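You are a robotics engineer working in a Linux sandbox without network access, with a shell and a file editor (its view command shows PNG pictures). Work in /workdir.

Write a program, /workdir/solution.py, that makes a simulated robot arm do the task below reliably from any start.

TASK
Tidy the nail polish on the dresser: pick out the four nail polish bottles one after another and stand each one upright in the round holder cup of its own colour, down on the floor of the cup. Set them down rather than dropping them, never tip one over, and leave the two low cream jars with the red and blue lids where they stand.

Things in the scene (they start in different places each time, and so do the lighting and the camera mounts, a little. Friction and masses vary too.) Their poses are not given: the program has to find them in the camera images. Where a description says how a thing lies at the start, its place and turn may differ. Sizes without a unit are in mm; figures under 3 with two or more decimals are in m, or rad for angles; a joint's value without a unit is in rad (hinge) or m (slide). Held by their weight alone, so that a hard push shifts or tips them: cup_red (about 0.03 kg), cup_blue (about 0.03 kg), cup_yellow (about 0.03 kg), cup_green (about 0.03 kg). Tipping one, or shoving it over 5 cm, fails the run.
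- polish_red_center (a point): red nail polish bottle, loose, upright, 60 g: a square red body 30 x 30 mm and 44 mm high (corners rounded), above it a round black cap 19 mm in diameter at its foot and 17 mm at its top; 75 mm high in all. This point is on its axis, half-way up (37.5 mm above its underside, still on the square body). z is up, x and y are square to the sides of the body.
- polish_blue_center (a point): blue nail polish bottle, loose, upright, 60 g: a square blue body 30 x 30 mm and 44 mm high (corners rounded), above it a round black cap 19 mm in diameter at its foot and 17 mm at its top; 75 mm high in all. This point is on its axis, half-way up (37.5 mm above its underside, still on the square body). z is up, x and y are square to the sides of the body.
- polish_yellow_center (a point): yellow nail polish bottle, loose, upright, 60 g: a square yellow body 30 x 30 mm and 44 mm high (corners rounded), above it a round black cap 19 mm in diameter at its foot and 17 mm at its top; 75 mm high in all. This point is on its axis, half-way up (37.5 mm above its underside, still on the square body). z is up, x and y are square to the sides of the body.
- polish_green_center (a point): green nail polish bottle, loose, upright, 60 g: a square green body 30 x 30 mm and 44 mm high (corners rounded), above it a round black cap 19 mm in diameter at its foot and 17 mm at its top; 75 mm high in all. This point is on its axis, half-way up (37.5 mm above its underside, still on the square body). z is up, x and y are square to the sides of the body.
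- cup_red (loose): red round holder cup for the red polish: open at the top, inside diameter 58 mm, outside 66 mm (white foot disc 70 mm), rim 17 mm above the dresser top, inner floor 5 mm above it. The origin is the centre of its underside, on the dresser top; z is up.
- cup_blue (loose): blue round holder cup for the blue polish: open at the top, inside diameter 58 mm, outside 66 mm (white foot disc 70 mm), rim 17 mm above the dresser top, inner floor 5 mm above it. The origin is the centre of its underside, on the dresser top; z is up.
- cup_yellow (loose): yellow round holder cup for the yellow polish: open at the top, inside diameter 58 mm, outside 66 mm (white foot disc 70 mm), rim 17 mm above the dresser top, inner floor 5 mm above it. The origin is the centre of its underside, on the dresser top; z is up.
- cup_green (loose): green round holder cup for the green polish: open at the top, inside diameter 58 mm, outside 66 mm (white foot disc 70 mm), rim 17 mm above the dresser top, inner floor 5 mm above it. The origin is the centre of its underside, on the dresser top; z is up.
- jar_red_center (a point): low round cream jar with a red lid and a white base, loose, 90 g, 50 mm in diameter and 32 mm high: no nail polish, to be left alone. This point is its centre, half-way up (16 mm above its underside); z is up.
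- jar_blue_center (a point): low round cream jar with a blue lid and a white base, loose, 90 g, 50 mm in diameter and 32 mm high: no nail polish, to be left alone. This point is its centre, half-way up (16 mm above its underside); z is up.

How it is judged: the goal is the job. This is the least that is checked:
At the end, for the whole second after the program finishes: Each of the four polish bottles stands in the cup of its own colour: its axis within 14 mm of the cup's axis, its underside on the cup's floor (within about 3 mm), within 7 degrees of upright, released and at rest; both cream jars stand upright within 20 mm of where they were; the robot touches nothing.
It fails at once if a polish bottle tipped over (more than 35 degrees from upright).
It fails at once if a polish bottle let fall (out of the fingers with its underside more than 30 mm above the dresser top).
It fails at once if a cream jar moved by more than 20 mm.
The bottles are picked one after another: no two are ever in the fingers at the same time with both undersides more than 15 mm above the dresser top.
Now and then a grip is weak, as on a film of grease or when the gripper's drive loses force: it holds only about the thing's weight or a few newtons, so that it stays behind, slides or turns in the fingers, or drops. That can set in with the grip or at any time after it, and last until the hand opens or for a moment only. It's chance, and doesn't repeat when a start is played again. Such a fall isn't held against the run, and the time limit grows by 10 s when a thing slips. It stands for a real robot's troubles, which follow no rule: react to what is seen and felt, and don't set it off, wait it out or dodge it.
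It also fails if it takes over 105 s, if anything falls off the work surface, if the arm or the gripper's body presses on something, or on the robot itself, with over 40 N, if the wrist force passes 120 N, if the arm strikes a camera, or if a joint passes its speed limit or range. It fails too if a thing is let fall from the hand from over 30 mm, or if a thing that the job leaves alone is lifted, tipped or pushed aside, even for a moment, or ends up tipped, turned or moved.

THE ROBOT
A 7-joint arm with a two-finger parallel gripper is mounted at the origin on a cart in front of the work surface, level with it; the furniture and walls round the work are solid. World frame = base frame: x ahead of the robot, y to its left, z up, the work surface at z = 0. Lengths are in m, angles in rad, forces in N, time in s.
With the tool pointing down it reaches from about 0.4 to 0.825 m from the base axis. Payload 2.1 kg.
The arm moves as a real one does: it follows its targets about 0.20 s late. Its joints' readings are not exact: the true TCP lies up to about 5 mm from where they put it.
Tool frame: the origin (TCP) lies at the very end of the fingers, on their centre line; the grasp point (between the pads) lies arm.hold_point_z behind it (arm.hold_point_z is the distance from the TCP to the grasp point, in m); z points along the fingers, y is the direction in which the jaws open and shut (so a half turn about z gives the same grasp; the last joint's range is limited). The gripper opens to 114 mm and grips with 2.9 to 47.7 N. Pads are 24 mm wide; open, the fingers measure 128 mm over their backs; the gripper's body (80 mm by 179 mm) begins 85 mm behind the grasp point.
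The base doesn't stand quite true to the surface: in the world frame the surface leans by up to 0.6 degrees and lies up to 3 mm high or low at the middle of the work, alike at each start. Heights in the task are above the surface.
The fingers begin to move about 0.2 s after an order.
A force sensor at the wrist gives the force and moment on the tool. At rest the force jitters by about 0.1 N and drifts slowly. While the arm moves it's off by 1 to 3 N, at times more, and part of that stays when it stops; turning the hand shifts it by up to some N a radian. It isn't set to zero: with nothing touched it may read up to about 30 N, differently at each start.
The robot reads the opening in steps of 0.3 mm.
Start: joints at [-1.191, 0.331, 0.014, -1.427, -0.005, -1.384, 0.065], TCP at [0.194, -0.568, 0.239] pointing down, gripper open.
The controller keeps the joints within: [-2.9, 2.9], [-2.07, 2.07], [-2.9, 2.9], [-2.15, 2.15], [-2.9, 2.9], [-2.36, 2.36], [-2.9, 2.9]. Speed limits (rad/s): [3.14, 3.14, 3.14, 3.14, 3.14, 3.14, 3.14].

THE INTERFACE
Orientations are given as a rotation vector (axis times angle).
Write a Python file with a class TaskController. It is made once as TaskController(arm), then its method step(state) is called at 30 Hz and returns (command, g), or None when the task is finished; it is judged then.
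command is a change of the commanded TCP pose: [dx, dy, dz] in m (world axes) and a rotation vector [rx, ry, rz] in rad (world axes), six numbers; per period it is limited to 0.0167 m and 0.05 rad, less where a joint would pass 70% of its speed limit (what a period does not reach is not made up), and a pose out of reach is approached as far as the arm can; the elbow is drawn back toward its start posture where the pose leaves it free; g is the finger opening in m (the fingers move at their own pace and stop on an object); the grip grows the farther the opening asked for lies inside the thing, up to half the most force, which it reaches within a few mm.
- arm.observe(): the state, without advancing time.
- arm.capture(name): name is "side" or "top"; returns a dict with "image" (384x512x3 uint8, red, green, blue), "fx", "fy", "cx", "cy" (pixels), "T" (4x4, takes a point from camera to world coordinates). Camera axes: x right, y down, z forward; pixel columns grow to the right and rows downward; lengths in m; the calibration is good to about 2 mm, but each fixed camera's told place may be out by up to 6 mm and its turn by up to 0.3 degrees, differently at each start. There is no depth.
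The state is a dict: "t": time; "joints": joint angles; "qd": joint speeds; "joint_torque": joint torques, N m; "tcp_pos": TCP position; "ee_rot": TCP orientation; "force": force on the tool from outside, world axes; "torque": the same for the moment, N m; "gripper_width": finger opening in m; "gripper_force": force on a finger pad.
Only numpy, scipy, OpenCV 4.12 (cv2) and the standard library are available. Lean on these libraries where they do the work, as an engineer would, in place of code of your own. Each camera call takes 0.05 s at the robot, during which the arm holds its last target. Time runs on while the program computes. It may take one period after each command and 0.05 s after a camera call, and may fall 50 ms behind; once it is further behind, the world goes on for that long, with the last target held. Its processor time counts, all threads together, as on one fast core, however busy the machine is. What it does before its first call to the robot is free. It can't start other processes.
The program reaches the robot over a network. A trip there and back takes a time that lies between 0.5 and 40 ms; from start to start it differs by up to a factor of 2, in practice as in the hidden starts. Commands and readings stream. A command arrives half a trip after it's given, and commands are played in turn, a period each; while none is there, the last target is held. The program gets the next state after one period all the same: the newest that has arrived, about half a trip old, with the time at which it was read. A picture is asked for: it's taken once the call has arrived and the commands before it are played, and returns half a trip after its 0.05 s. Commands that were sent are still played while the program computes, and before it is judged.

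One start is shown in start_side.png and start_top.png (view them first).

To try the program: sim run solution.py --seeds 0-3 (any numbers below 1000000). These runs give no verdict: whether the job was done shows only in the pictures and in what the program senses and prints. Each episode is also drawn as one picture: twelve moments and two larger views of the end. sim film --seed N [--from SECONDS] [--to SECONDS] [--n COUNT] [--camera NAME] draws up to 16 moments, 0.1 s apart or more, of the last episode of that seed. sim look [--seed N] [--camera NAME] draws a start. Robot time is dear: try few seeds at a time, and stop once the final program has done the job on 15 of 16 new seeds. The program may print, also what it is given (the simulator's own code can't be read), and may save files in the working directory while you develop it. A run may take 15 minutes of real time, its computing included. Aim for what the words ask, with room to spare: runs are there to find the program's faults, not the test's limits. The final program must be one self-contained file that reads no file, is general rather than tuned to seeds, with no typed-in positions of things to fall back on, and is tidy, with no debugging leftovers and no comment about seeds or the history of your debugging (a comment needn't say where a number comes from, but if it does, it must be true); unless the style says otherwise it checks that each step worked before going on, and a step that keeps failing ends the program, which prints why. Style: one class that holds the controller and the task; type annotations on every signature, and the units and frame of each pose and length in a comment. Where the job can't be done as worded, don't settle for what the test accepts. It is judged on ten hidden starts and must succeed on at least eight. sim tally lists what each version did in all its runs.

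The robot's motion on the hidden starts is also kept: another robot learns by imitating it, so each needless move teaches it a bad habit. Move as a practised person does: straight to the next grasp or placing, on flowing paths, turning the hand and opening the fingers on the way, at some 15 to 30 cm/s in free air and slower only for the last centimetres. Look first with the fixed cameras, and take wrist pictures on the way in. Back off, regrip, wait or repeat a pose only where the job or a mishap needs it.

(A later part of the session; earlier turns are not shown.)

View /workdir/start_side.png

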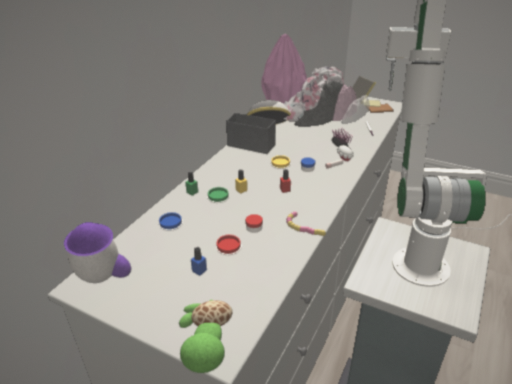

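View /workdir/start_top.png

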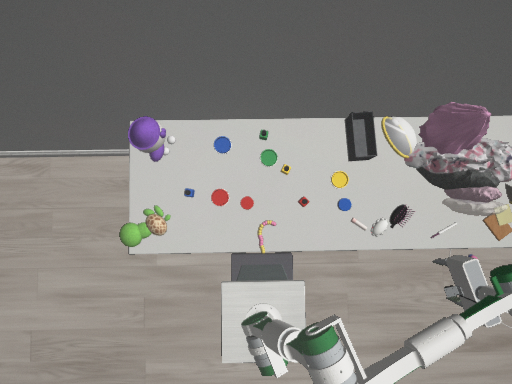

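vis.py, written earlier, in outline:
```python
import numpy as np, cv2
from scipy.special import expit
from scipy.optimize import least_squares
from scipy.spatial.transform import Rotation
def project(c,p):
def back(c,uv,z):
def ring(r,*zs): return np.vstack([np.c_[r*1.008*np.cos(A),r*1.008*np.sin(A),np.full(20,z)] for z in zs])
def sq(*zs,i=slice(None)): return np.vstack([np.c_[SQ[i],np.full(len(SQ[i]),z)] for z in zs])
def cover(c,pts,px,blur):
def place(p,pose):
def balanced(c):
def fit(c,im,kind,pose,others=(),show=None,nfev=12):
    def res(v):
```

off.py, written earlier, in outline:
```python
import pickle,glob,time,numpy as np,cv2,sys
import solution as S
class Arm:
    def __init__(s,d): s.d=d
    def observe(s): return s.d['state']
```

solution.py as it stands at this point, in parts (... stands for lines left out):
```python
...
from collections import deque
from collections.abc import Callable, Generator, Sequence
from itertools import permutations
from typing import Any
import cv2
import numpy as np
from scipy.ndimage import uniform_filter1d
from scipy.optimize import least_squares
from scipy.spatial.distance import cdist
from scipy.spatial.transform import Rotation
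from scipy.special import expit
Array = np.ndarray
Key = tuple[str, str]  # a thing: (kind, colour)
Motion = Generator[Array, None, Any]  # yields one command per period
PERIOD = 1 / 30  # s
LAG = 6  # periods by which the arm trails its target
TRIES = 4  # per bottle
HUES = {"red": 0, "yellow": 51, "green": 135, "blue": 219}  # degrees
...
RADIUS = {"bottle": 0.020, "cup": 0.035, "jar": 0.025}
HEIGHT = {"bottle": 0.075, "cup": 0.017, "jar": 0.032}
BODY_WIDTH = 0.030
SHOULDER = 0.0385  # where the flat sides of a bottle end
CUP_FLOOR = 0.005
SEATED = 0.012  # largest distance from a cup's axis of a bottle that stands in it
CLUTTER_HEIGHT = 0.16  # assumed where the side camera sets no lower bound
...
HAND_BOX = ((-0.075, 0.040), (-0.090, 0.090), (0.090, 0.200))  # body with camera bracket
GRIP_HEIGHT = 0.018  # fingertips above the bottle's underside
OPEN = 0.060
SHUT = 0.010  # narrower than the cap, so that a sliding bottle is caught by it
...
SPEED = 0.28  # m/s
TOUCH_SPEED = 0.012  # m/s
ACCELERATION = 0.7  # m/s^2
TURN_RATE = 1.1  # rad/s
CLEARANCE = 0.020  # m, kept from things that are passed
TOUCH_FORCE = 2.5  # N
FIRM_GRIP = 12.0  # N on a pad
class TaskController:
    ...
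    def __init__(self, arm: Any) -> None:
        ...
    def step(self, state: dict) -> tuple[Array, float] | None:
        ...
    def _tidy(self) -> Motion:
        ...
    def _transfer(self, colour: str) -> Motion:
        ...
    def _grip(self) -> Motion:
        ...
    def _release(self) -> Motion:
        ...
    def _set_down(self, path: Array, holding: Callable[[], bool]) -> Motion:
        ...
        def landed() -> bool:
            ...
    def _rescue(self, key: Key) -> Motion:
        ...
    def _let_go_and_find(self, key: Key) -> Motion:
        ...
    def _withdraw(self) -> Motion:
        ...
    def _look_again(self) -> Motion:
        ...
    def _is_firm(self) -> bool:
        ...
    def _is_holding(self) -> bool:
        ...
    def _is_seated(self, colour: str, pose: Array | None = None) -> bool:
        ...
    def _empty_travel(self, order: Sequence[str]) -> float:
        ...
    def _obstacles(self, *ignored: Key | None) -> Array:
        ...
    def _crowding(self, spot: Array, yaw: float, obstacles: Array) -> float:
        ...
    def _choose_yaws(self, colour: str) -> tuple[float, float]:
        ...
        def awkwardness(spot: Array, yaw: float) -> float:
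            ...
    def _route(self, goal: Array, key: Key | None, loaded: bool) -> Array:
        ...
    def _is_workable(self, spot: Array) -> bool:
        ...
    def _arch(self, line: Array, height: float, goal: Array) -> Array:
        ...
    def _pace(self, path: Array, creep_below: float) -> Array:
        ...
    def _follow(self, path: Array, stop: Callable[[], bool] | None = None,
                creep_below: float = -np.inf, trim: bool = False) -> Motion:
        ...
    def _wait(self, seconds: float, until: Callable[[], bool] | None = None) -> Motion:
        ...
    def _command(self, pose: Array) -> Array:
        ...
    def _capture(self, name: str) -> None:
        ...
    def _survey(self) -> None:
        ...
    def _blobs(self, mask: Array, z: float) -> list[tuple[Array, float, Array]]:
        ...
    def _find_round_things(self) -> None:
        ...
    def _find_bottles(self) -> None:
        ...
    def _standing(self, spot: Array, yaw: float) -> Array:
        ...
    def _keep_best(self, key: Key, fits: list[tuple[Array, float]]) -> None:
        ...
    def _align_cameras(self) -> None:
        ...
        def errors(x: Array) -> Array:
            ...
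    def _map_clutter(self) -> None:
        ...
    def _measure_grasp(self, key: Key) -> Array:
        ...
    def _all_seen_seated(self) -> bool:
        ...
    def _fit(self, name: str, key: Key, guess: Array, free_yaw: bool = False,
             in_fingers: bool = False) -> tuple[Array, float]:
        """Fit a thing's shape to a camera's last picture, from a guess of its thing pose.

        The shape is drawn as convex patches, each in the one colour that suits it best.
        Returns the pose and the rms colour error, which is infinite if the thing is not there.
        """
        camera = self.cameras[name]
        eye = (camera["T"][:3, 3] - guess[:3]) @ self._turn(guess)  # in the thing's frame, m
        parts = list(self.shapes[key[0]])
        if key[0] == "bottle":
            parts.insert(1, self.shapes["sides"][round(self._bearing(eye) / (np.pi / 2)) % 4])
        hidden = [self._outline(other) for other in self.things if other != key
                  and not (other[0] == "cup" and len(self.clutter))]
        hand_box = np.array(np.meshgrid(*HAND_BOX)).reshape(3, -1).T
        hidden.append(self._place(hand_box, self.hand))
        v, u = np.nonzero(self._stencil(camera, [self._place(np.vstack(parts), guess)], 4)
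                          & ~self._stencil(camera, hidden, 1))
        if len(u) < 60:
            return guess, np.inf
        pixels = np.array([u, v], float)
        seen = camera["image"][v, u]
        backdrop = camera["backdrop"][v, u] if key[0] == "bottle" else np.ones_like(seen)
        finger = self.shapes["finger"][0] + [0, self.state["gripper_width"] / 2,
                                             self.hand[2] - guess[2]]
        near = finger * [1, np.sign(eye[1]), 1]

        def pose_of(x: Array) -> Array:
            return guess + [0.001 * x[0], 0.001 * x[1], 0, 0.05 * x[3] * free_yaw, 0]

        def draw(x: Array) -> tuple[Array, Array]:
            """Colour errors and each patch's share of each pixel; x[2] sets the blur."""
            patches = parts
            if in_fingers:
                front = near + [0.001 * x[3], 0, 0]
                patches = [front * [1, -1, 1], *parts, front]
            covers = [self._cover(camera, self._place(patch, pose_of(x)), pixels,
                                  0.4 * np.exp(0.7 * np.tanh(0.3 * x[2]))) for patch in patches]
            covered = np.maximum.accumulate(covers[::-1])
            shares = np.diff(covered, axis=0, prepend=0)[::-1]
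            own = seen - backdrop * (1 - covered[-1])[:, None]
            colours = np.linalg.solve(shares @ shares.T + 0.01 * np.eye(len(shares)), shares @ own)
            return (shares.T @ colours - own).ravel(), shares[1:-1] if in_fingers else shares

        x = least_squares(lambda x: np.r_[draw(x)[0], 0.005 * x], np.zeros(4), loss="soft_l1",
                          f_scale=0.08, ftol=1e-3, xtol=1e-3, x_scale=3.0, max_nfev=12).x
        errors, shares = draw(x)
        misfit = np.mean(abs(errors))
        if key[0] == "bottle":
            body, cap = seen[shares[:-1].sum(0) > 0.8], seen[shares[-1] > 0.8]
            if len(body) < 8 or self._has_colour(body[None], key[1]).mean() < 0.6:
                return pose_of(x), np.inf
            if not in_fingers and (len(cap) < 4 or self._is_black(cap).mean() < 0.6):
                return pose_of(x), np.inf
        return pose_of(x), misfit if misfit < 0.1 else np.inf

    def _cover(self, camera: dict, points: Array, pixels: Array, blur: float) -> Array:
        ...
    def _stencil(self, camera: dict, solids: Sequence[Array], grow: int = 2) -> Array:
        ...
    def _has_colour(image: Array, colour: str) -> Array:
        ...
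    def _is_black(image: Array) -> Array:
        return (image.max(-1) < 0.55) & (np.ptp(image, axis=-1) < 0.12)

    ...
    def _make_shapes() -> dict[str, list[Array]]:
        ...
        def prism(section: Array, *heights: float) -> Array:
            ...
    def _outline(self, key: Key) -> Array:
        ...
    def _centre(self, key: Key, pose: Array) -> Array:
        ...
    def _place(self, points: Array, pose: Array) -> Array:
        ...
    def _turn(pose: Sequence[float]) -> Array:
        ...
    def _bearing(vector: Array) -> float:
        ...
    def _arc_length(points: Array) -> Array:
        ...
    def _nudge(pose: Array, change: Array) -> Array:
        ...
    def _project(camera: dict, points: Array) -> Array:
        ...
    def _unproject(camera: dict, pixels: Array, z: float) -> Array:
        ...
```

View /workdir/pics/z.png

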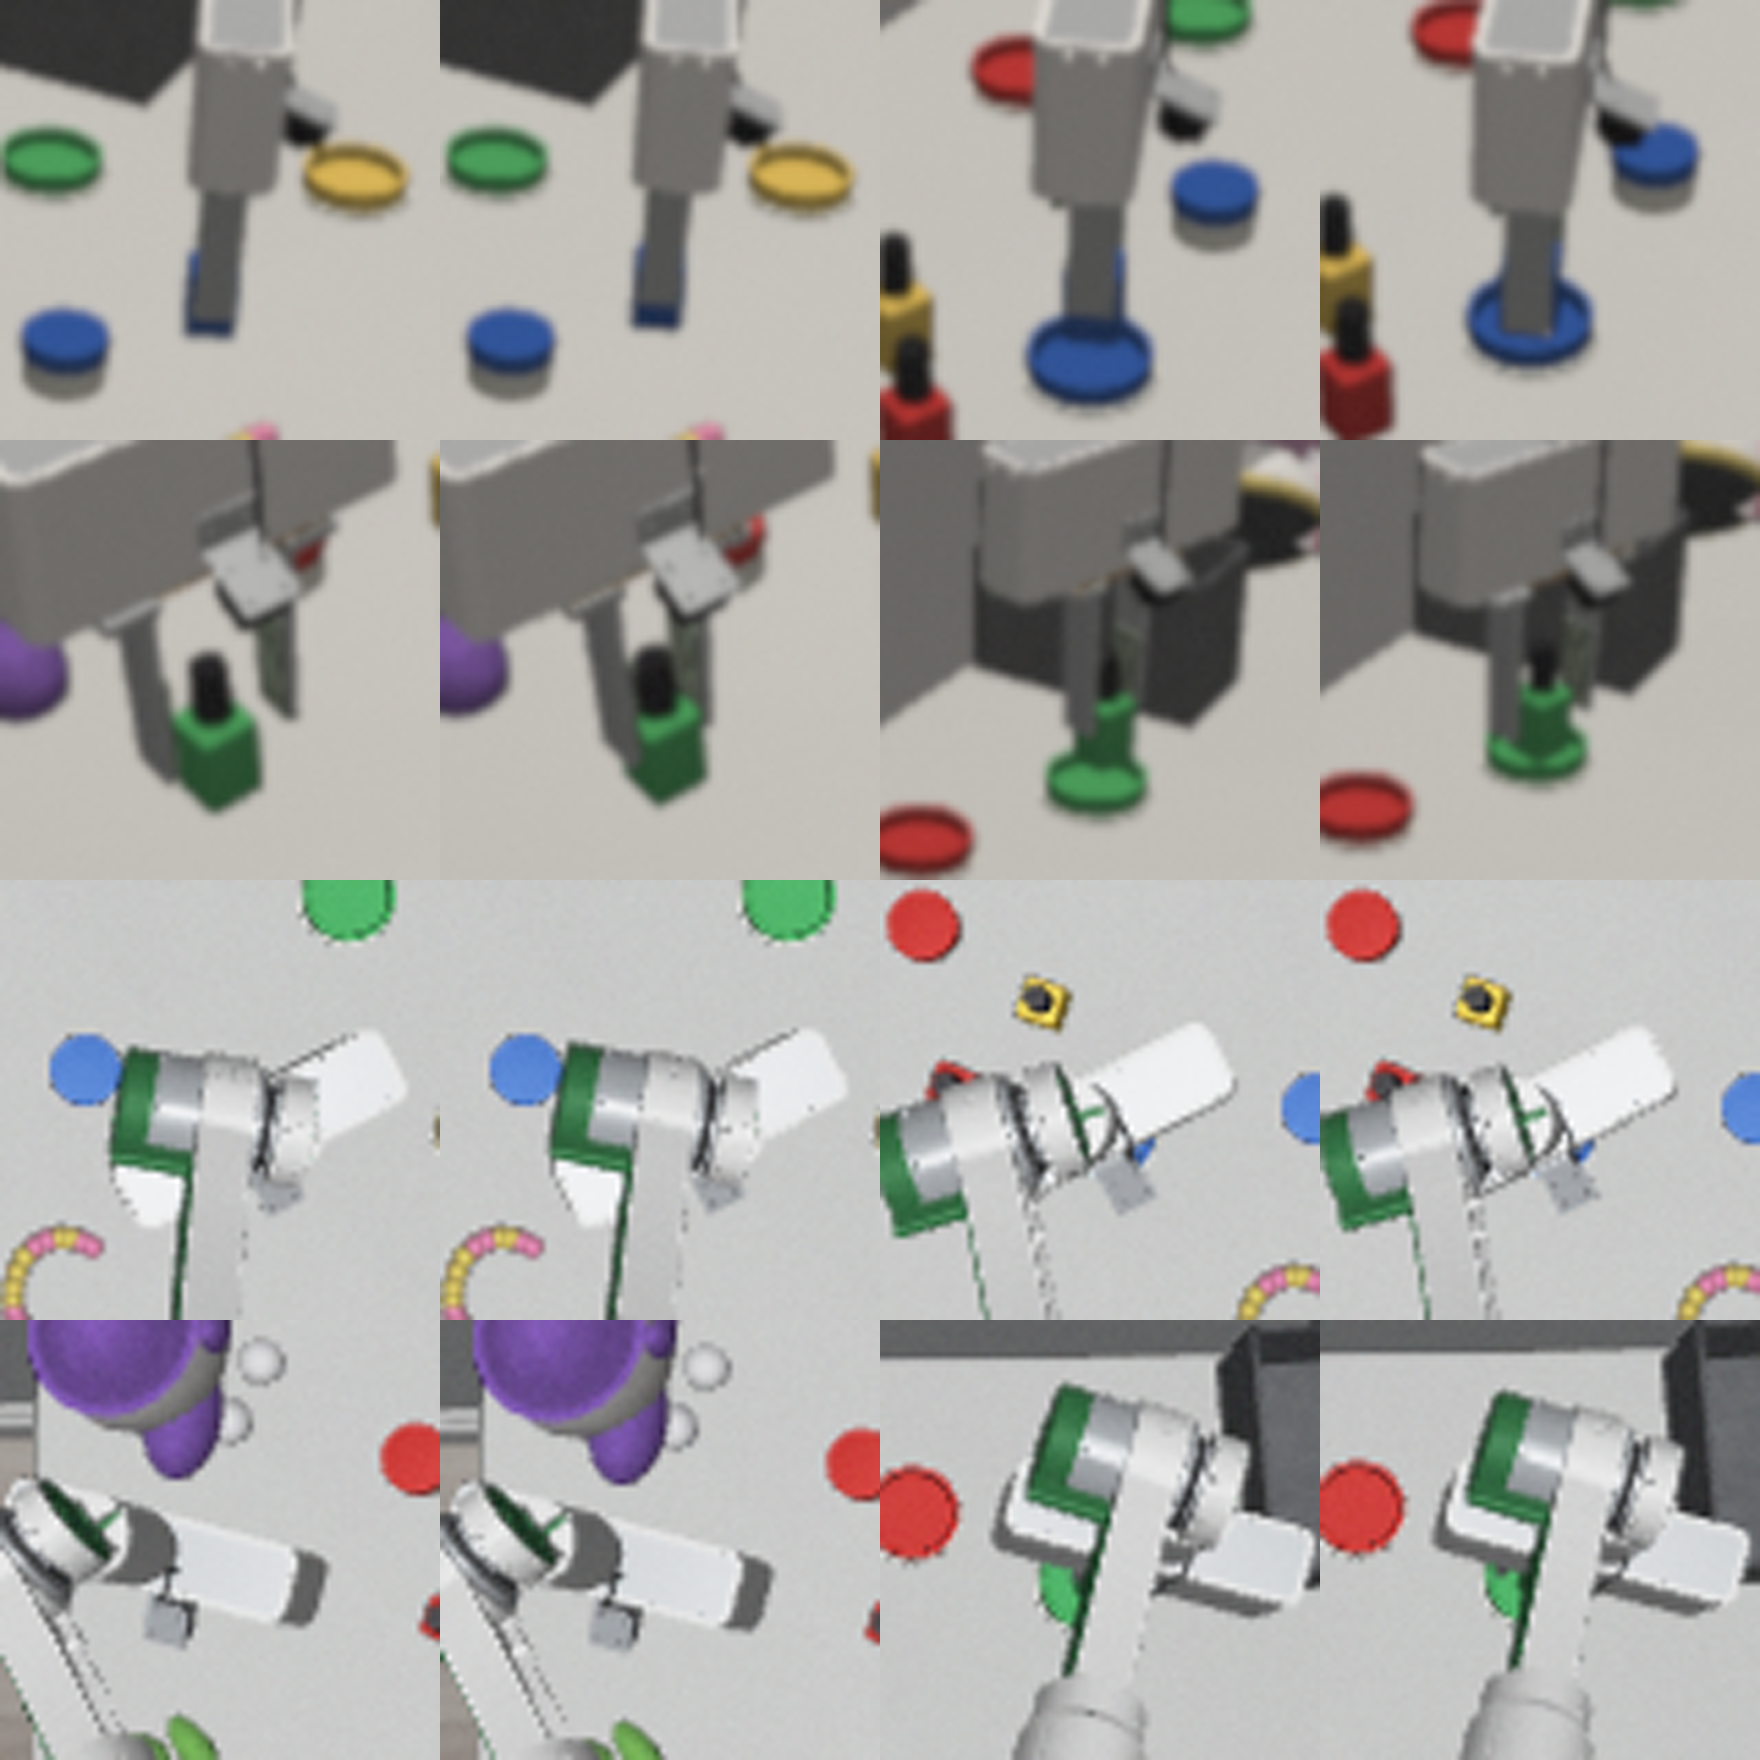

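```bash
cd /workdir; cat > t5.py <<'E'
from vis import *
import pickle,glob
for f in sorted(glob.glob('data/p*.pkl')):
    d=pickle.load(open(f,'rb')); t=d['top']; it=balanced(t)
    for k,fr,p,dia,dark,hue,cen in blobs(t,it):
        if fr>.35 and .033<dia<.044:
            p=back(t,cen,.028);p[2]=.06;u,v=project(t,p).round().astype(int);w=it[v-1:v+2,u-1:u+2].reshape(-1,3)
            print(k,(w.max(1)*100).astype(int),(np.ptp(w,axis=1)*100).astype(int))
E
python3 t5.py
```

```text
yellow [30 22 22 25 22 21 21 15 17] [5 1 0 1 2 2 5 1 1]
green [21 22 25 19 23 18 19 14 10] [1 0 1 3 1 1 4 2 1]
red [22 22 25 20 23 25 25 23 18] [2 0 1 1 2 1 1 1 0]
blue [21 23 22 22 21 20 25 24 17] [2 2 1 2 2 1 2 1 0]
yellow [40 39 40 39 39 41 44 43 37] [1 0 1 2 1 1 4 1 1]
green [36 30 13 36 28 14 27 18 14] [3 1 1 1 2 2 1 2 3]
red [39 40 25 39 42 24 41 34 17] [2 2 1 1 1 1 1 1 1]
blue [44 43 41 42 45 41 37 44 44] [1 2 1 1 2 1 2 2 3]
yellow [25 25 23 25 26 26 21 21 17] [0 1 1 1 1 0 2 1 1]
blue [10 21 20 16 21 24 10 19 22] [2 1 1 2 0 3 0 1 1]
red [30 29 27 29 27 27 32 27 26] [5 0 1 2 0 2 6 1 1]
green [25 27 26 25 25 24 23 26 26] [0 2 2 0 0 2 4 1 1]
red [23 21 22 24 22 20 17 21 19] [1 0 1 1 0 0 0 0 0]
yellow [26 23 28 26 25 23 27 26 19] [1 0 3 2 0 0 1 1 2]
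green [28 28 30 30 28 28 28 28 24] [1 2 5 0 1 0 0 0 1]
blue [42 27 25 30 27 24 29 25 25] [18  3  1  7  0  0  7  1  1]
green [42 42 42 44 44 43 21 28 24] [2 3 1 2 3 0 1 0 2]
yellow [37 34 28 36 37 28 36 40 23] [2 1 3 1 0 2 1 2 2]
red [40 43 42 43 44 43 37 45 47] [2 3 1 2 3 2 1 1 2]
blue [27 39 41 36 44 43 30 42 42] [3 1 2 2 2 2 1 2 3]
blue [34 28 26 23 30 30 17 18 21] [4 1 2 1 1 1 3 0 2]
red [30 30 32 30 30 17 31 24 12] [ 1  0 11  1  1  1  1  0  0]
yellow [21 30 29 20 28 30 15 20 30] [1 1 0 1 0 1 1 1 1]
green [42 31 32 35 33 33 37 32 32] [9 1 1 0 1 0 4 1 0]
```

```bash
cd /workdir; sed -i 's/image.max(-1) < 0.55/image.max(-1) < 0.62/' solution.py; cat > t6.py <<'E'
from off import *
for f in sorted(glob.glob('data/p*.pkl')):
  d=pickle.load(open(f,'rb'));c=S.TaskController(Arm(d));c._capture('top');c._find_round_things()
  im=c.cameras['top']['image'];print(f)
  for p,s,b in c._blobs(c._is_black(im),.063):
    if .3<p[0]<.75 and abs(p[1])<.45 and s>.008: print(p*1e3,s,[c._fit('top',('bottle',k),np.r_[p[:2],0,0,0],True)[1] for k in S.HUES])
E
python3 t6.py
```

```text
data/p1799187053330126323.pkl
[700.9 -30.5  63. ] 0.01764736685558154 [inf, np.float64(0.024557907739384613), inf, inf]
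[658.  397.1  63. ] 0.03884591011569645 [inf, inf, inf, inf]
[681.9 144.5  63. ] 0.019025770389436054 [inf, inf, np.float64(0.021891682769159294), inf]
[513.2  98.9  63. ] 0.013705190919187031 [inf, inf, inf, inf]
[381.2 174.3  63. ] 0.01593185545216616 [inf, inf, inf, np.float64(0.023232985355363778)]
data/p1799187053343839373.pkl
[739.5 365.8  63. ] 0.014701479888860619 [inf, inf, inf, inf]
[666.9 377.   63. ] 0.03879730472425042 [inf, inf, inf, inf]
[566.7 142.   63. ] 0.016874873881679183 [inf, np.float64(0.031547296393872694), inf, inf]
[546.2 354.2  63. ] 0.019316613742646958 [inf, inf, np.float64(0.022159874679788347), inf]
[510. 204.  63.] 0.01630588070293334 [np.float64(0.025492362173977476), inf, inf, inf]
[ 449.7 -140.7   63. ] 0.014555782073119 [inf, inf, inf, np.float64(0.024530164668984403)]
data/p1799187053388383907.pkl
[741.9 369.   63. ] 0.01510879036592992 [inf, inf, inf, inf]
[674.2 380.6  63. ] 0.040921857902550846 [inf, inf, inf, inf]
[632.9   7.9  63. ] 0.014457844275859619 [inf, np.float64(0.025840117995866056), inf, inf]
[ 484.6 -392.1   63. ] 0.019015132346028883 [inf, inf, inf, np.float64(0.02433650997493327)]
[459.6 119.   63. ] 0.014330942477670751 [np.float64(0.022178627967786527), inf, inf, inf]
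[429.1 -74.6  63. ] 0.01546656029803969 [inf, inf, np.float64(0.014781162367632952), inf]
[369.8 349.7  63. ] 0.008230961731970722 [inf, inf, inf, inf]
data/p1799187053421722142.pkl
[744.3 372.8  63. ] 0.018135790404349955 [inf, inf, inf, inf]
[672.  388.7  63. ] 0.04686686598189664 [inf, inf, inf, inf]
[649.  342.5  63. ] 0.009517168255877884 [inf, inf, inf, inf]
[621.5 374.1  63. ] 0.008501683610481066 [inf, inf, inf, inf]
[594.7 -55.2  63. ] 0.015887221285285847 [inf, np.float64(0.02351137623213805), inf, inf]
[ 591.8 -173.2   63. ] 0.01698231855244375 [np.float64(0.021468401865790975), inf, inf, inf]
[552.7  90.8  63. ] 0.016412828822015897 [inf, inf, np.float64(0.022251169667495393), inf]
[473.9 -43.8  63. ] 0.015224891925681546 [inf, inf, inf, np.float64(0.021362470225867892)]
[380.8 354.   63. ] 0.010298218001067802 [inf, inf, inf, inf]
data/p1799187059637451677.pkl
[668.6 377.9  63. ] 0.02887396774789956 [inf, inf, inf, inf]
[538.2 -98.   63. ] 0.015278786762287423 [inf, inf, np.float64(0.03185010828627905), inf]
[535.4 239.9  63. ] 0.01794342346721948 [inf, np.float64(0.027826300905447264), inf, inf]
[ 479.2 -158.4   63. ] 0.01401338368054633 [np.float64(0.02575050575874665), inf, inf, inf]
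[ 408.  -286.7   63. ] 0.016311123081570643 [inf, inf, inf, np.float64(0.03234919874954571)]
data/p1799187059702102235.pkl
[736.2 371.5  63. ] 0.012474929324683798 [inf, inf, inf, inf]
[663.1 382.6  63. ] 0.03415902064520399 [inf, inf, inf, inf]
[ 646.8 -120.7   63. ] 0.016623962372655315 [inf, inf, inf, np.float64(0.02674089171385426)]
[592.  185.9  63. ] 0.01753885437721444 [np.float64(0.022654192558457593), inf, inf, inf]
[ 509.3 -296.1   63. ] 0.01653078564301683 [inf, np.float64(0.026053983985849634), inf, inf]
[411.2 131.9  63. ] 0.015330824716408453 [inf, inf, np.float64(0.0281740801302076), inf]
```

```bash
cd /workdir; python3 - <<'E'
s=open('solution.py').read()
s=s.replace("body, cap = seen[shares[:-1].sum(0) > 0.8], seen[shares[-1] > 0.8]","body = seen[shares[:-1].sum(0) > 0.8]\n            cap = np.argsort(shares[-1])[-5:]  # the pixels farthest inside it")
s=s.replace("(len(cap) < 4 or self._is_black(cap).mean() < 0.6)","np.sum(self._is_black(seen[cap]) & (shares[-1, cap] > 0.8)) < 3")
open('solution.py','w').write(s)
E
OMP_NUM_THREADS=1 python3 off.py
```

```text
t 2.086310625076294
('cup', 'red') [509.5 420. ] 0 [ 0.2 -0.7] [-1.2  1.6] 0.025 0.047
('jar', 'red') [ 628.2 -193.2] 0 [ 0.2 -0.3] [-2.7  4.5] 0.014 0.028
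('cup', 'yellow') [ 519.7 -376.4] 0 [0.1 0. ] [-0.2  0. ] 0.028 0.030
('cup', 'green') [ 416.7 -236.3] 0 [-0.1  0.1] [ 0.4 -0.8] 0.020 0.029
('cup', 'blue') [491.2  -0.2] 0 [ 0.  -0.5] [-0.9  2.3] 0.020 0.035
('jar', 'blue') [447.6  73.9] 0 [-0.1 -0.2] [  6.6 -11.2] 0.015 0.084
('bottle', 'red') [514.2 100.3] 33 [-0.   0.5] [ 0.9 -2.1] 0.020 0.021
('bottle', 'yellow') [701.3 -30.2] 7 [-0.1  0.2] [ 0.7 -1.2] 0.022 0.048
('bottle', 'green') [683.  145.2] 66 [0.3 0.3] [-0.7 -0.3] 0.020 0.024
('bottle', 'blue') [381.6 175.7] 32 [-0.5  0.5] [ 2.1 -3.5] 0.021 0.018
blue yaw -58 T 3.6 zmid 0.165 v 0.28 a 1.18 cpu 0.030
blue yaw -58 T 2.1 zmid 0.068 v 0.28 a 1.23 cpu 0.045
red yaw -57 T 1.5 zmid 0.110 v 0.27 a 1.21 cpu 0.040
red yaw -87 T 2.4 zmid 0.058 v 0.28 a 1.26 cpu 0.057
green yaw -24 T 2.4 zmid 0.110 v 0.28 a 1.21 cpu 0.040
green yaw -24 T 2.9 zmid 0.058 v 0.28 a 1.26 cpu 0.056
yellow yaw 7 T 2.4 zmid 0.110 v 0.28 a 1.20 cpu 0.044
yellow yaw 7 T 2.7 zmid 0.058 v 0.28 a 1.27 cpu 0.061
t 1.6256020069122314
('cup', 'red') [ 664.4 -110.4] 0 [ 0.1 -0.3] [-1.1  1.9] 0.024 0.035
('jar', 'red') [623.8 230.7] 0 [ 0.1 -0.7] [-2.5  3.5] 0.016 0.030
('cup', 'yellow') [ 445.3 -322.8] 0 [0.2 0.3] [-0.4 -0.7] 0.027 0.036
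('cup', 'green') [ 613.3 -231.5] 0 [0.1 0.2] [ 0.1 -1.2] 0.025 0.030
('cup', 'blue') [478.7 102.2] 0 [-0.1 -0.4] [-0.3  1.3] 0.027 0.039
('jar', 'blue') [492.1 -43.9] 0 [ 0.1 -0.4] [-1.1  2.1] 0.017 0.028
('bottle', 'red') [510.9 209.6] 66 [-0.3  0.3] [ 1.  -1.4] 0.023 0.018
('bottle', 'yellow') [569.1 147. ] 72 [0.  0.3] [ 0.2 -0.7] 0.029 0.020
('bottle', 'green') [547.8 361.2] 75 [-0.1  0.2] [ 0.3 -0.4] 0.020 0.019
('bottle', 'blue') [ 449.7 -137.5] 29 [-0.2  0.2] [ 1.3 -2.2] 0.023 0.019
blue yaw -61 T 2.6 zmid 0.161 v 0.28 a 1.17 cpu 0.020
blue yaw -61 T 2.2 zmid 0.070 v 0.28 a 1.23 cpu 0.028
red yaw -24 T 1.7 zmid 0.110 v 0.25 a 1.21 cpu 0.021
red yaw -24 T 3.0 zmid 0.113 v 0.28 a 1.21 cpu 0.030
green yaw -15 T 2.9 zmid 0.110 v 0.28 a 1.21 cpu 0.022
green yaw -90 T 3.9 zmid 0.113 v 0.28 a 1.21 cpu 0.031
yellow yaw -18 T 2.6 zmid 0.110 v 0.28 a 1.20 cpu 0.020
yellow yaw -18 T 3.0 zmid 0.058 v 0.28 a 1.27 cpu 0.029
t 2.8486087322235107
('cup', 'red') [543.6 318.9] 0 [ 0.  -0.3] [-0.3  0.7] 0.026 0.043
('jar', 'red') [662.9 -86.3] 0 [ 0.1 -0.5] [-3.4  5. ] 0.015 0.024
('cup', 'yellow') [579.1 164.3] 0 [-0.7  0.2] [-1.3  2.2] 0.022 0.041
('cup', 'green') [561.1 -69.3] 0 [ 0.1 -0.3] [-0.9  1.7] 0.019 0.032
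('cup', 'blue') [ 642.5 -240.9] 0 [ 0.2 -0.1] [-1.4  2. ] 0.022 0.037
('jar', 'blue') [435.3 316.1] 0 [ 0.6 -0.2] [-1.   0.8] 0.017 0.027
('bottle', 'red') [454.7 123.7] 70 [-0.2  0.5] [ 1.3 -2.4] 0.020 0.021
('bottle', 'yellow') [630.3  12.9] 14 [0.4 0.4] [-0.6 -1. ] 0.024 0.017
('bottle', 'green') [424.  -71.3] 45 [-0.4  0.2] [ 1.4 -2.2] 0.013 0.018
('bottle', 'blue') [ 480.7 -389.1] 15 [-0.1  0. ] [ 0.6 -1. ] 0.021 0.018
blue yaw -75 T 2.1 zmid 0.154 v 0.28 a 1.12 cpu 0.046
blue yaw -90 T 2.1 zmid 0.058 v 0.28 a 1.24 cpu 0.063
green yaw -45 T 2.1 zmid 0.110 v 0.28 a 1.21 cpu 0.050
green yaw -45 T 1.7 zmid 0.049 v 0.28 a 1.27 cpu 0.069
yellow yaw -76 T 1.7 zmid 0.110 v 0.25 a 1.19 cpu 0.048
yellow yaw -76 T 1.8 zmid 0.053 v 0.28 a 1.25 cpu 0.066
red yaw -20 T 2.0 zmid 0.110 v 0.25 a 1.21 cpu 0.049
red yaw 10 T 2.0 zmid 0.057 v 0.28 a 1.24 cpu 0.067
t 3.144789457321167
('cup', 'red') [567.8 259.6] 0 [ 0.1 -0.3] [-0.7  1. ] 0.025 0.039
('jar', 'red') [ 501.8 -173.4] 0 [ 0.2 -0.3] [-1.4  2.9] 0.014 0.024
('cup', 'yellow') [ 531.3 -315.5] 0 [-0.1 -0.1] [-0.   0.6] 0.021 0.026
('cup', 'green') [ 401.3 -229.7] 0 [-0.2 -0. ] [0.3 0.2] 0.018 0.026
('cup', 'blue') [685.3 125.1] 0 [ 0.  -0.3] [-0.8  1.3] 0.028 0.034
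('jar', 'blue') [425.3 -88.3] 0 [ 0.1 -0.4] [-1.2  3.1] 0.016 0.022
('bottle', 'red') [ 593.1 -168.8] 18 [-0.   0.2] [ 0.7 -1.6] 0.019 0.022
('bottle', 'yellow') [595.5 -51.3] -12 [0.1 0.3] [ 0.5 -1.5] 0.022 0.020
('bottle', 'green') [553.3  95.9] 68 [0.1 0.6] [ 0.8 -2.4] 0.019 0.018
('bottle', 'blue') [474.8 -40.2] 52 [-0.3  0.3] [ 1.4 -2.2] 0.019 0.021
blue yaw -128 T 3.0 zmid 0.163 v 0.28 a 1.18 cpu 0.044
blue yaw -128 T 2.2 zmid 0.058 v 0.28 a 1.26 cpu 0.061
yellow yaw -12 T 3.0 zmid 0.110 v 0.25 a 1.20 cpu 0.046
yellow yaw 3 T 2.4 zmid 0.070 v 0.28 a 1.23 cpu 0.064
red yaw 108 T 2.8 zmid 0.110 v 0.25 a 1.21 cpu 0.048
red yaw 78 T 3.2 zmid 0.113 v 0.28 a 1.21 cpu 0.067
green yaw -22 T 2.7 zmid 0.110 v 0.25 a 1.20 cpu 0.049
green yaw -22 T 2.6 zmid 0.070 v 0.28 a 1.23 cpu 0.068
t 1.7287907600402832
('cup', 'red') [609.4  82.6] 0 [-0.2 -0.5] [-0.5  1.8] 0.024 0.051
('jar', 'red') [673.4 187.6] 0 [ 0.2 -0.5] [-2.   2.8] 0.014 0.029
('cup', 'yellow') [502.9 105.9] 0 [-0.6  0.4] [-0.9  1.8] 0.026 0.058
('cup', 'green') [ 663.2 -108.2] 0 [-0.2 -0.1] [0.3 0.3] 0.027 0.043
('cup', 'blue') [411.1 168.5] 0 [ 0.  -0.3] [-0.3  0.9] 0.026 0.053
('jar', 'blue') [600.   -3.6] 0 [ 0.2 -0.4] [-2.   2.8] 0.014 0.042
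('bottle', 'red') [ 479.1 -155.2] -26 [-0.   0.2] [ 0.4 -1.3] 0.025 0.022
('bottle', 'yellow') [534.8 243.8] 15 [0.1 0.7] [ 0.6 -1.7] 0.025 0.020
('bottle', 'green') [538.9 -96.5] 22 [0.3 0.3] [-0.4 -0.8] 0.028 0.023
('bottle', 'blue') [ 408.2 -285.4] 81 [0.  0.2] [ 0.2 -0.7] 0.031 0.024
blue yaw -99 T 2.2 zmid 0.170 v 0.28 a 1.14 cpu 0.059
blue yaw -99 T 3.3 zmid 0.113 v 0.28 a 1.21 cpu 0.075
yellow yaw 105 T 4.3 zmid 0.110 v 0.24 a 1.13 cpu 0.054
yellow yaw 105 T 1.8 zmid 0.051 v 0.28 a 1.25 cpu 0.077
green yaw 112 T 1.9 zmid 0.110 v 0.28 a 1.21 cpu 0.055
green yaw 112 T 1.7 zmid 0.049 v 0.28 a 1.27 cpu 0.076
red yaw 64 T 2.0 zmid 0.110 v 0.25 a 1.20 cpu 0.053
red yaw 64 T 2.3 zmid 0.070 v 0.28 a 1.22 cpu 0.075
t 1.8932340145111084
('cup', 'red') [512.9 -23.8] 0 [ 0.2 -0.3] [-1.4  2.3] 0.024 0.035
('jar', 'red') [679.8 217.3] 0 [ 0.3 -0.5] [-3.4  3.8] 0.017 0.024
('cup', 'yellow') [674.7  -6. ] 0 [-0.7  0.1] [-1.7  2.8] 0.027 0.040
('cup', 'green') [ 585.7 -225.8] 0 [-0.1 -0. ] [-0.   0.4] 0.026 0.030
('cup', 'blue') [403.3 231.5] 0 [-0.   0.2] [ 0.  -0.2] 0.029 0.042
('jar', 'blue') [ 508.1 -114.7] 0 [ 0.1 -0.2] [-1.   1.6] 0.016 0.027
('bottle', 'red') [592.4 187. ] -44 [0.1 0.5] [ 0.3 -1.2] 0.021 0.014
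('bottle', 'yellow') [ 510.3 -296.2] 45 [-0.2  0.1] [ 1.1 -1.7] 0.024 0.014
('bottle', 'green') [410.3 132.8] 89 [-0.   0.1] [ 2.  -3.9] 0.021 inf
('bottle', 'blue') [ 648.7 -120.9] 103 [0.2 0.1] [-0.4 -0. ] 0.025 0.015
yellow yaw -45 T 2.3 zmid 0.158 v 0.28 a 1.14 cpu 0.064
yellow yaw -45 T 2.6 zmid 0.070 v 0.28 a 1.23 cpu 0.087
red yaw -44 T 1.9 zmid 0.110 v 0.28 a 1.21 cpu 0.061
red yaw -29 T 2.1 zmid 0.057 v 0.28 a 1.25 cpu 0.082
blue yaw 103 T 3.2 zmid 0.110 v 0.25 a 1.20 cpu 0.042
blue yaw 103 T 2.8 zmid 0.058 v 0.28 a 1.27 cpu 0.064
green yaw -91 T 4.1 zmid 0.110 v 0.23 a 0.97 cpu 0.053
green yaw -76 T 3.2 zmid 0.118 v 0.28 a 1.21 cpu 0.077
```

View /workdir/pics/z.png

```bash
cd /workdir; cat > t7.py <<'E'
from off import *
from scipy.spatial.transform import Rotation
log,im=pickle.load(open('data/m.pkl','rb'))
a=Arm(dict(top=im[0][1],side=im[0][2],state=im[0][3]));c=S.TaskController(a);c._survey()
out=[]
for n,t,s,st in im[1:-1]:
  if n in('closed','rel'):
    x=Rotation.from_rotvec(st['ee_rot']).apply([1,0,0]);h=np.r_[st['tcp_pos'],np.arctan2(x[1],x[0]),0];cam=c.cameras['side']
    u,v=c._project(cam,h[None,:3]+[0,0,.07])[0].astype(int);K=9
    I=cv2.resize(s['image'][v-45:v+45,u-50:u+50,::-1],None,fx=K,fy=K,interpolation=2)
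    def dr(P,col): cv2.polylines(I,[((c._project(cam,c._place(np.array(P),h))-[u-50,v-45]+.5)*K).astype(np.int32)],True,col)
    dr([(-.04,-.09,.0965),(.04,-.09,.0965),(.04,.09,.0965),(-.04,.09,.0965)],(0,0,255))
    dr([(-.04,0,.09),(-.075,0,.09),(-.075,0,.13),(-.04,0,.13)],(0,255,255))
    for g in (1,-1):
        w=st['gripper_width']/2;dr([(-.012,g*w,0),(.012,g*w,0),(.012,g*(w+.005),0),(-.012,g*(w+.005),0)],(255,0,255))
    out.append(I)
cv2.imwrite('pics/h.png',np.vstack([np.hstack(out[:2]),np.hstack(out[2:])]))
a.d=dict(top=im[-1][1],side=im[-1][2]);c._capture('top')
for k in('blue','green'):
    cup=c.things['cup',k];print([(p[:2]-cup[:2])*1e3 for p,m in [c._fit('top',('bottle',k),c._standing(cup[:2],y),True) for y in (0,.5,1)] if m<1])
E
OMP_NUM_THREADS=1 python3 t7.py
```

View /workdir/pics/h.png

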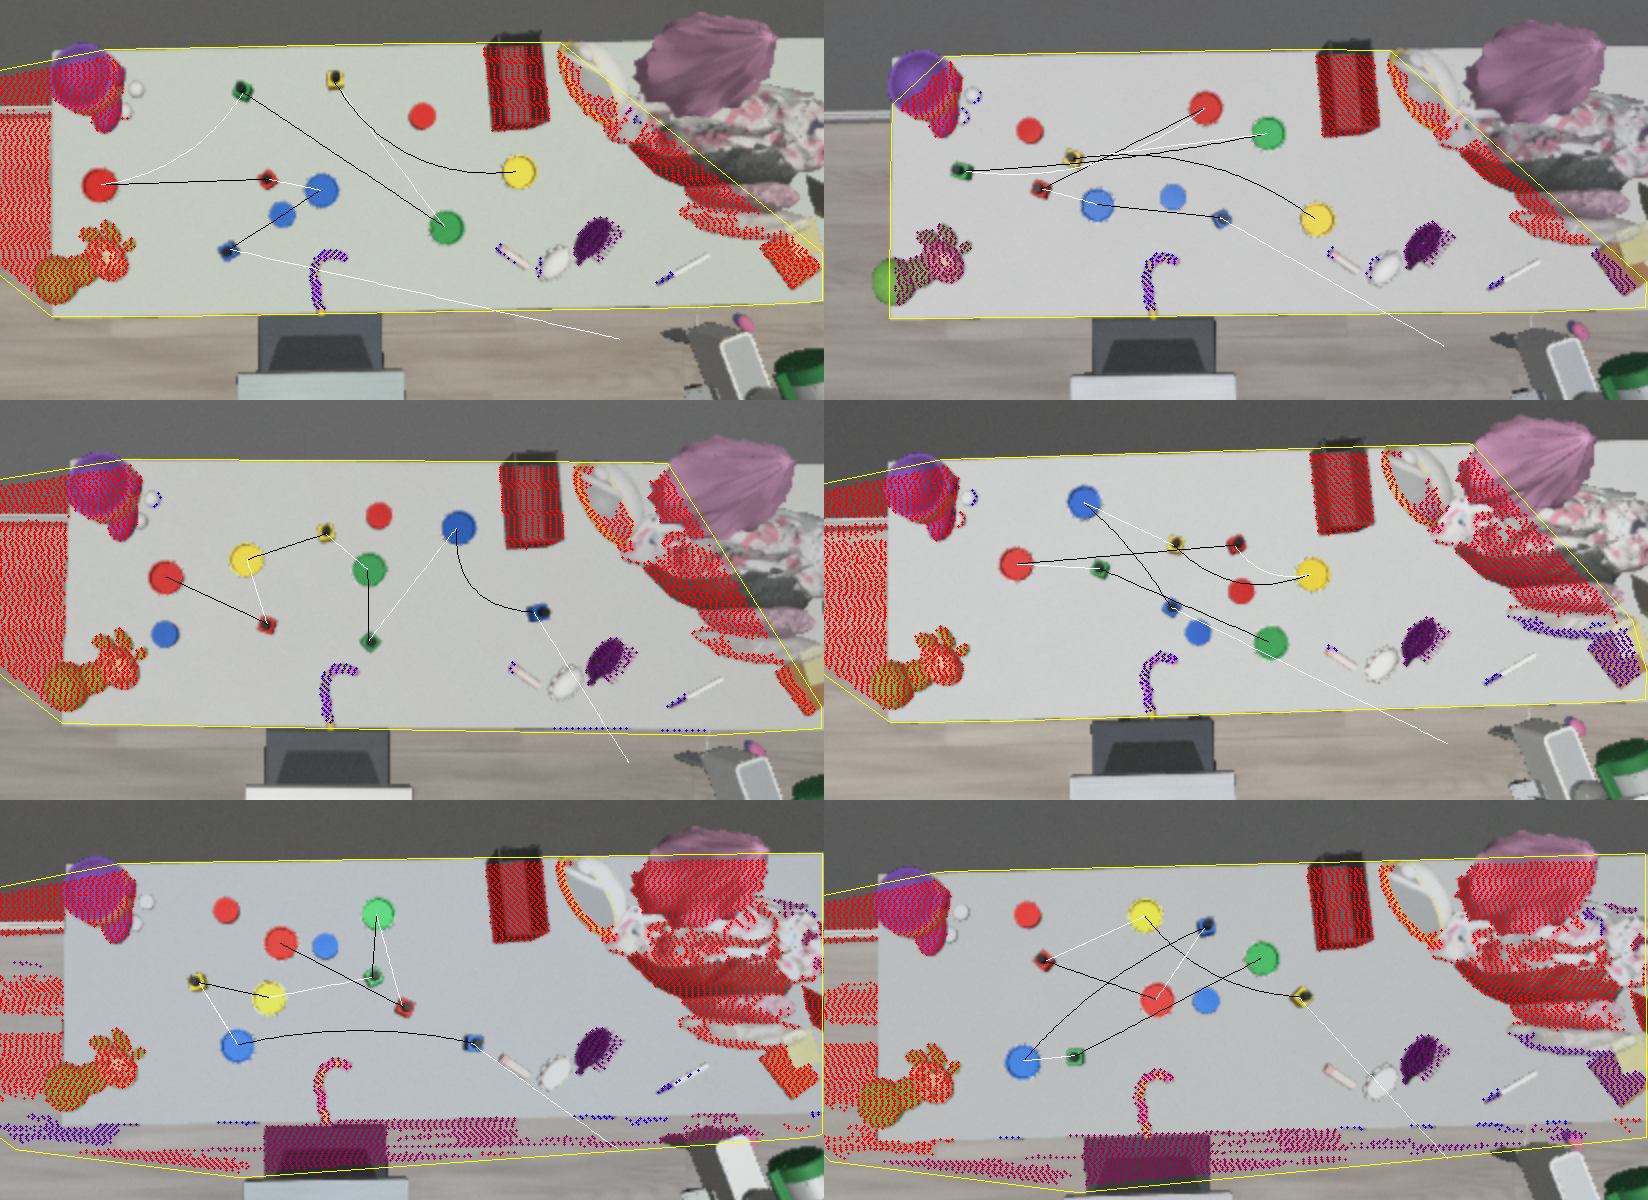

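```text
[array([ 3.1, -3.8]), array([ 3.1, -3.6]), array([ 3.1, -3.6])]
[array([-1.2, -2.7]), array([ 3.5, -9. ]), array([-1.3, -2.7])]
```

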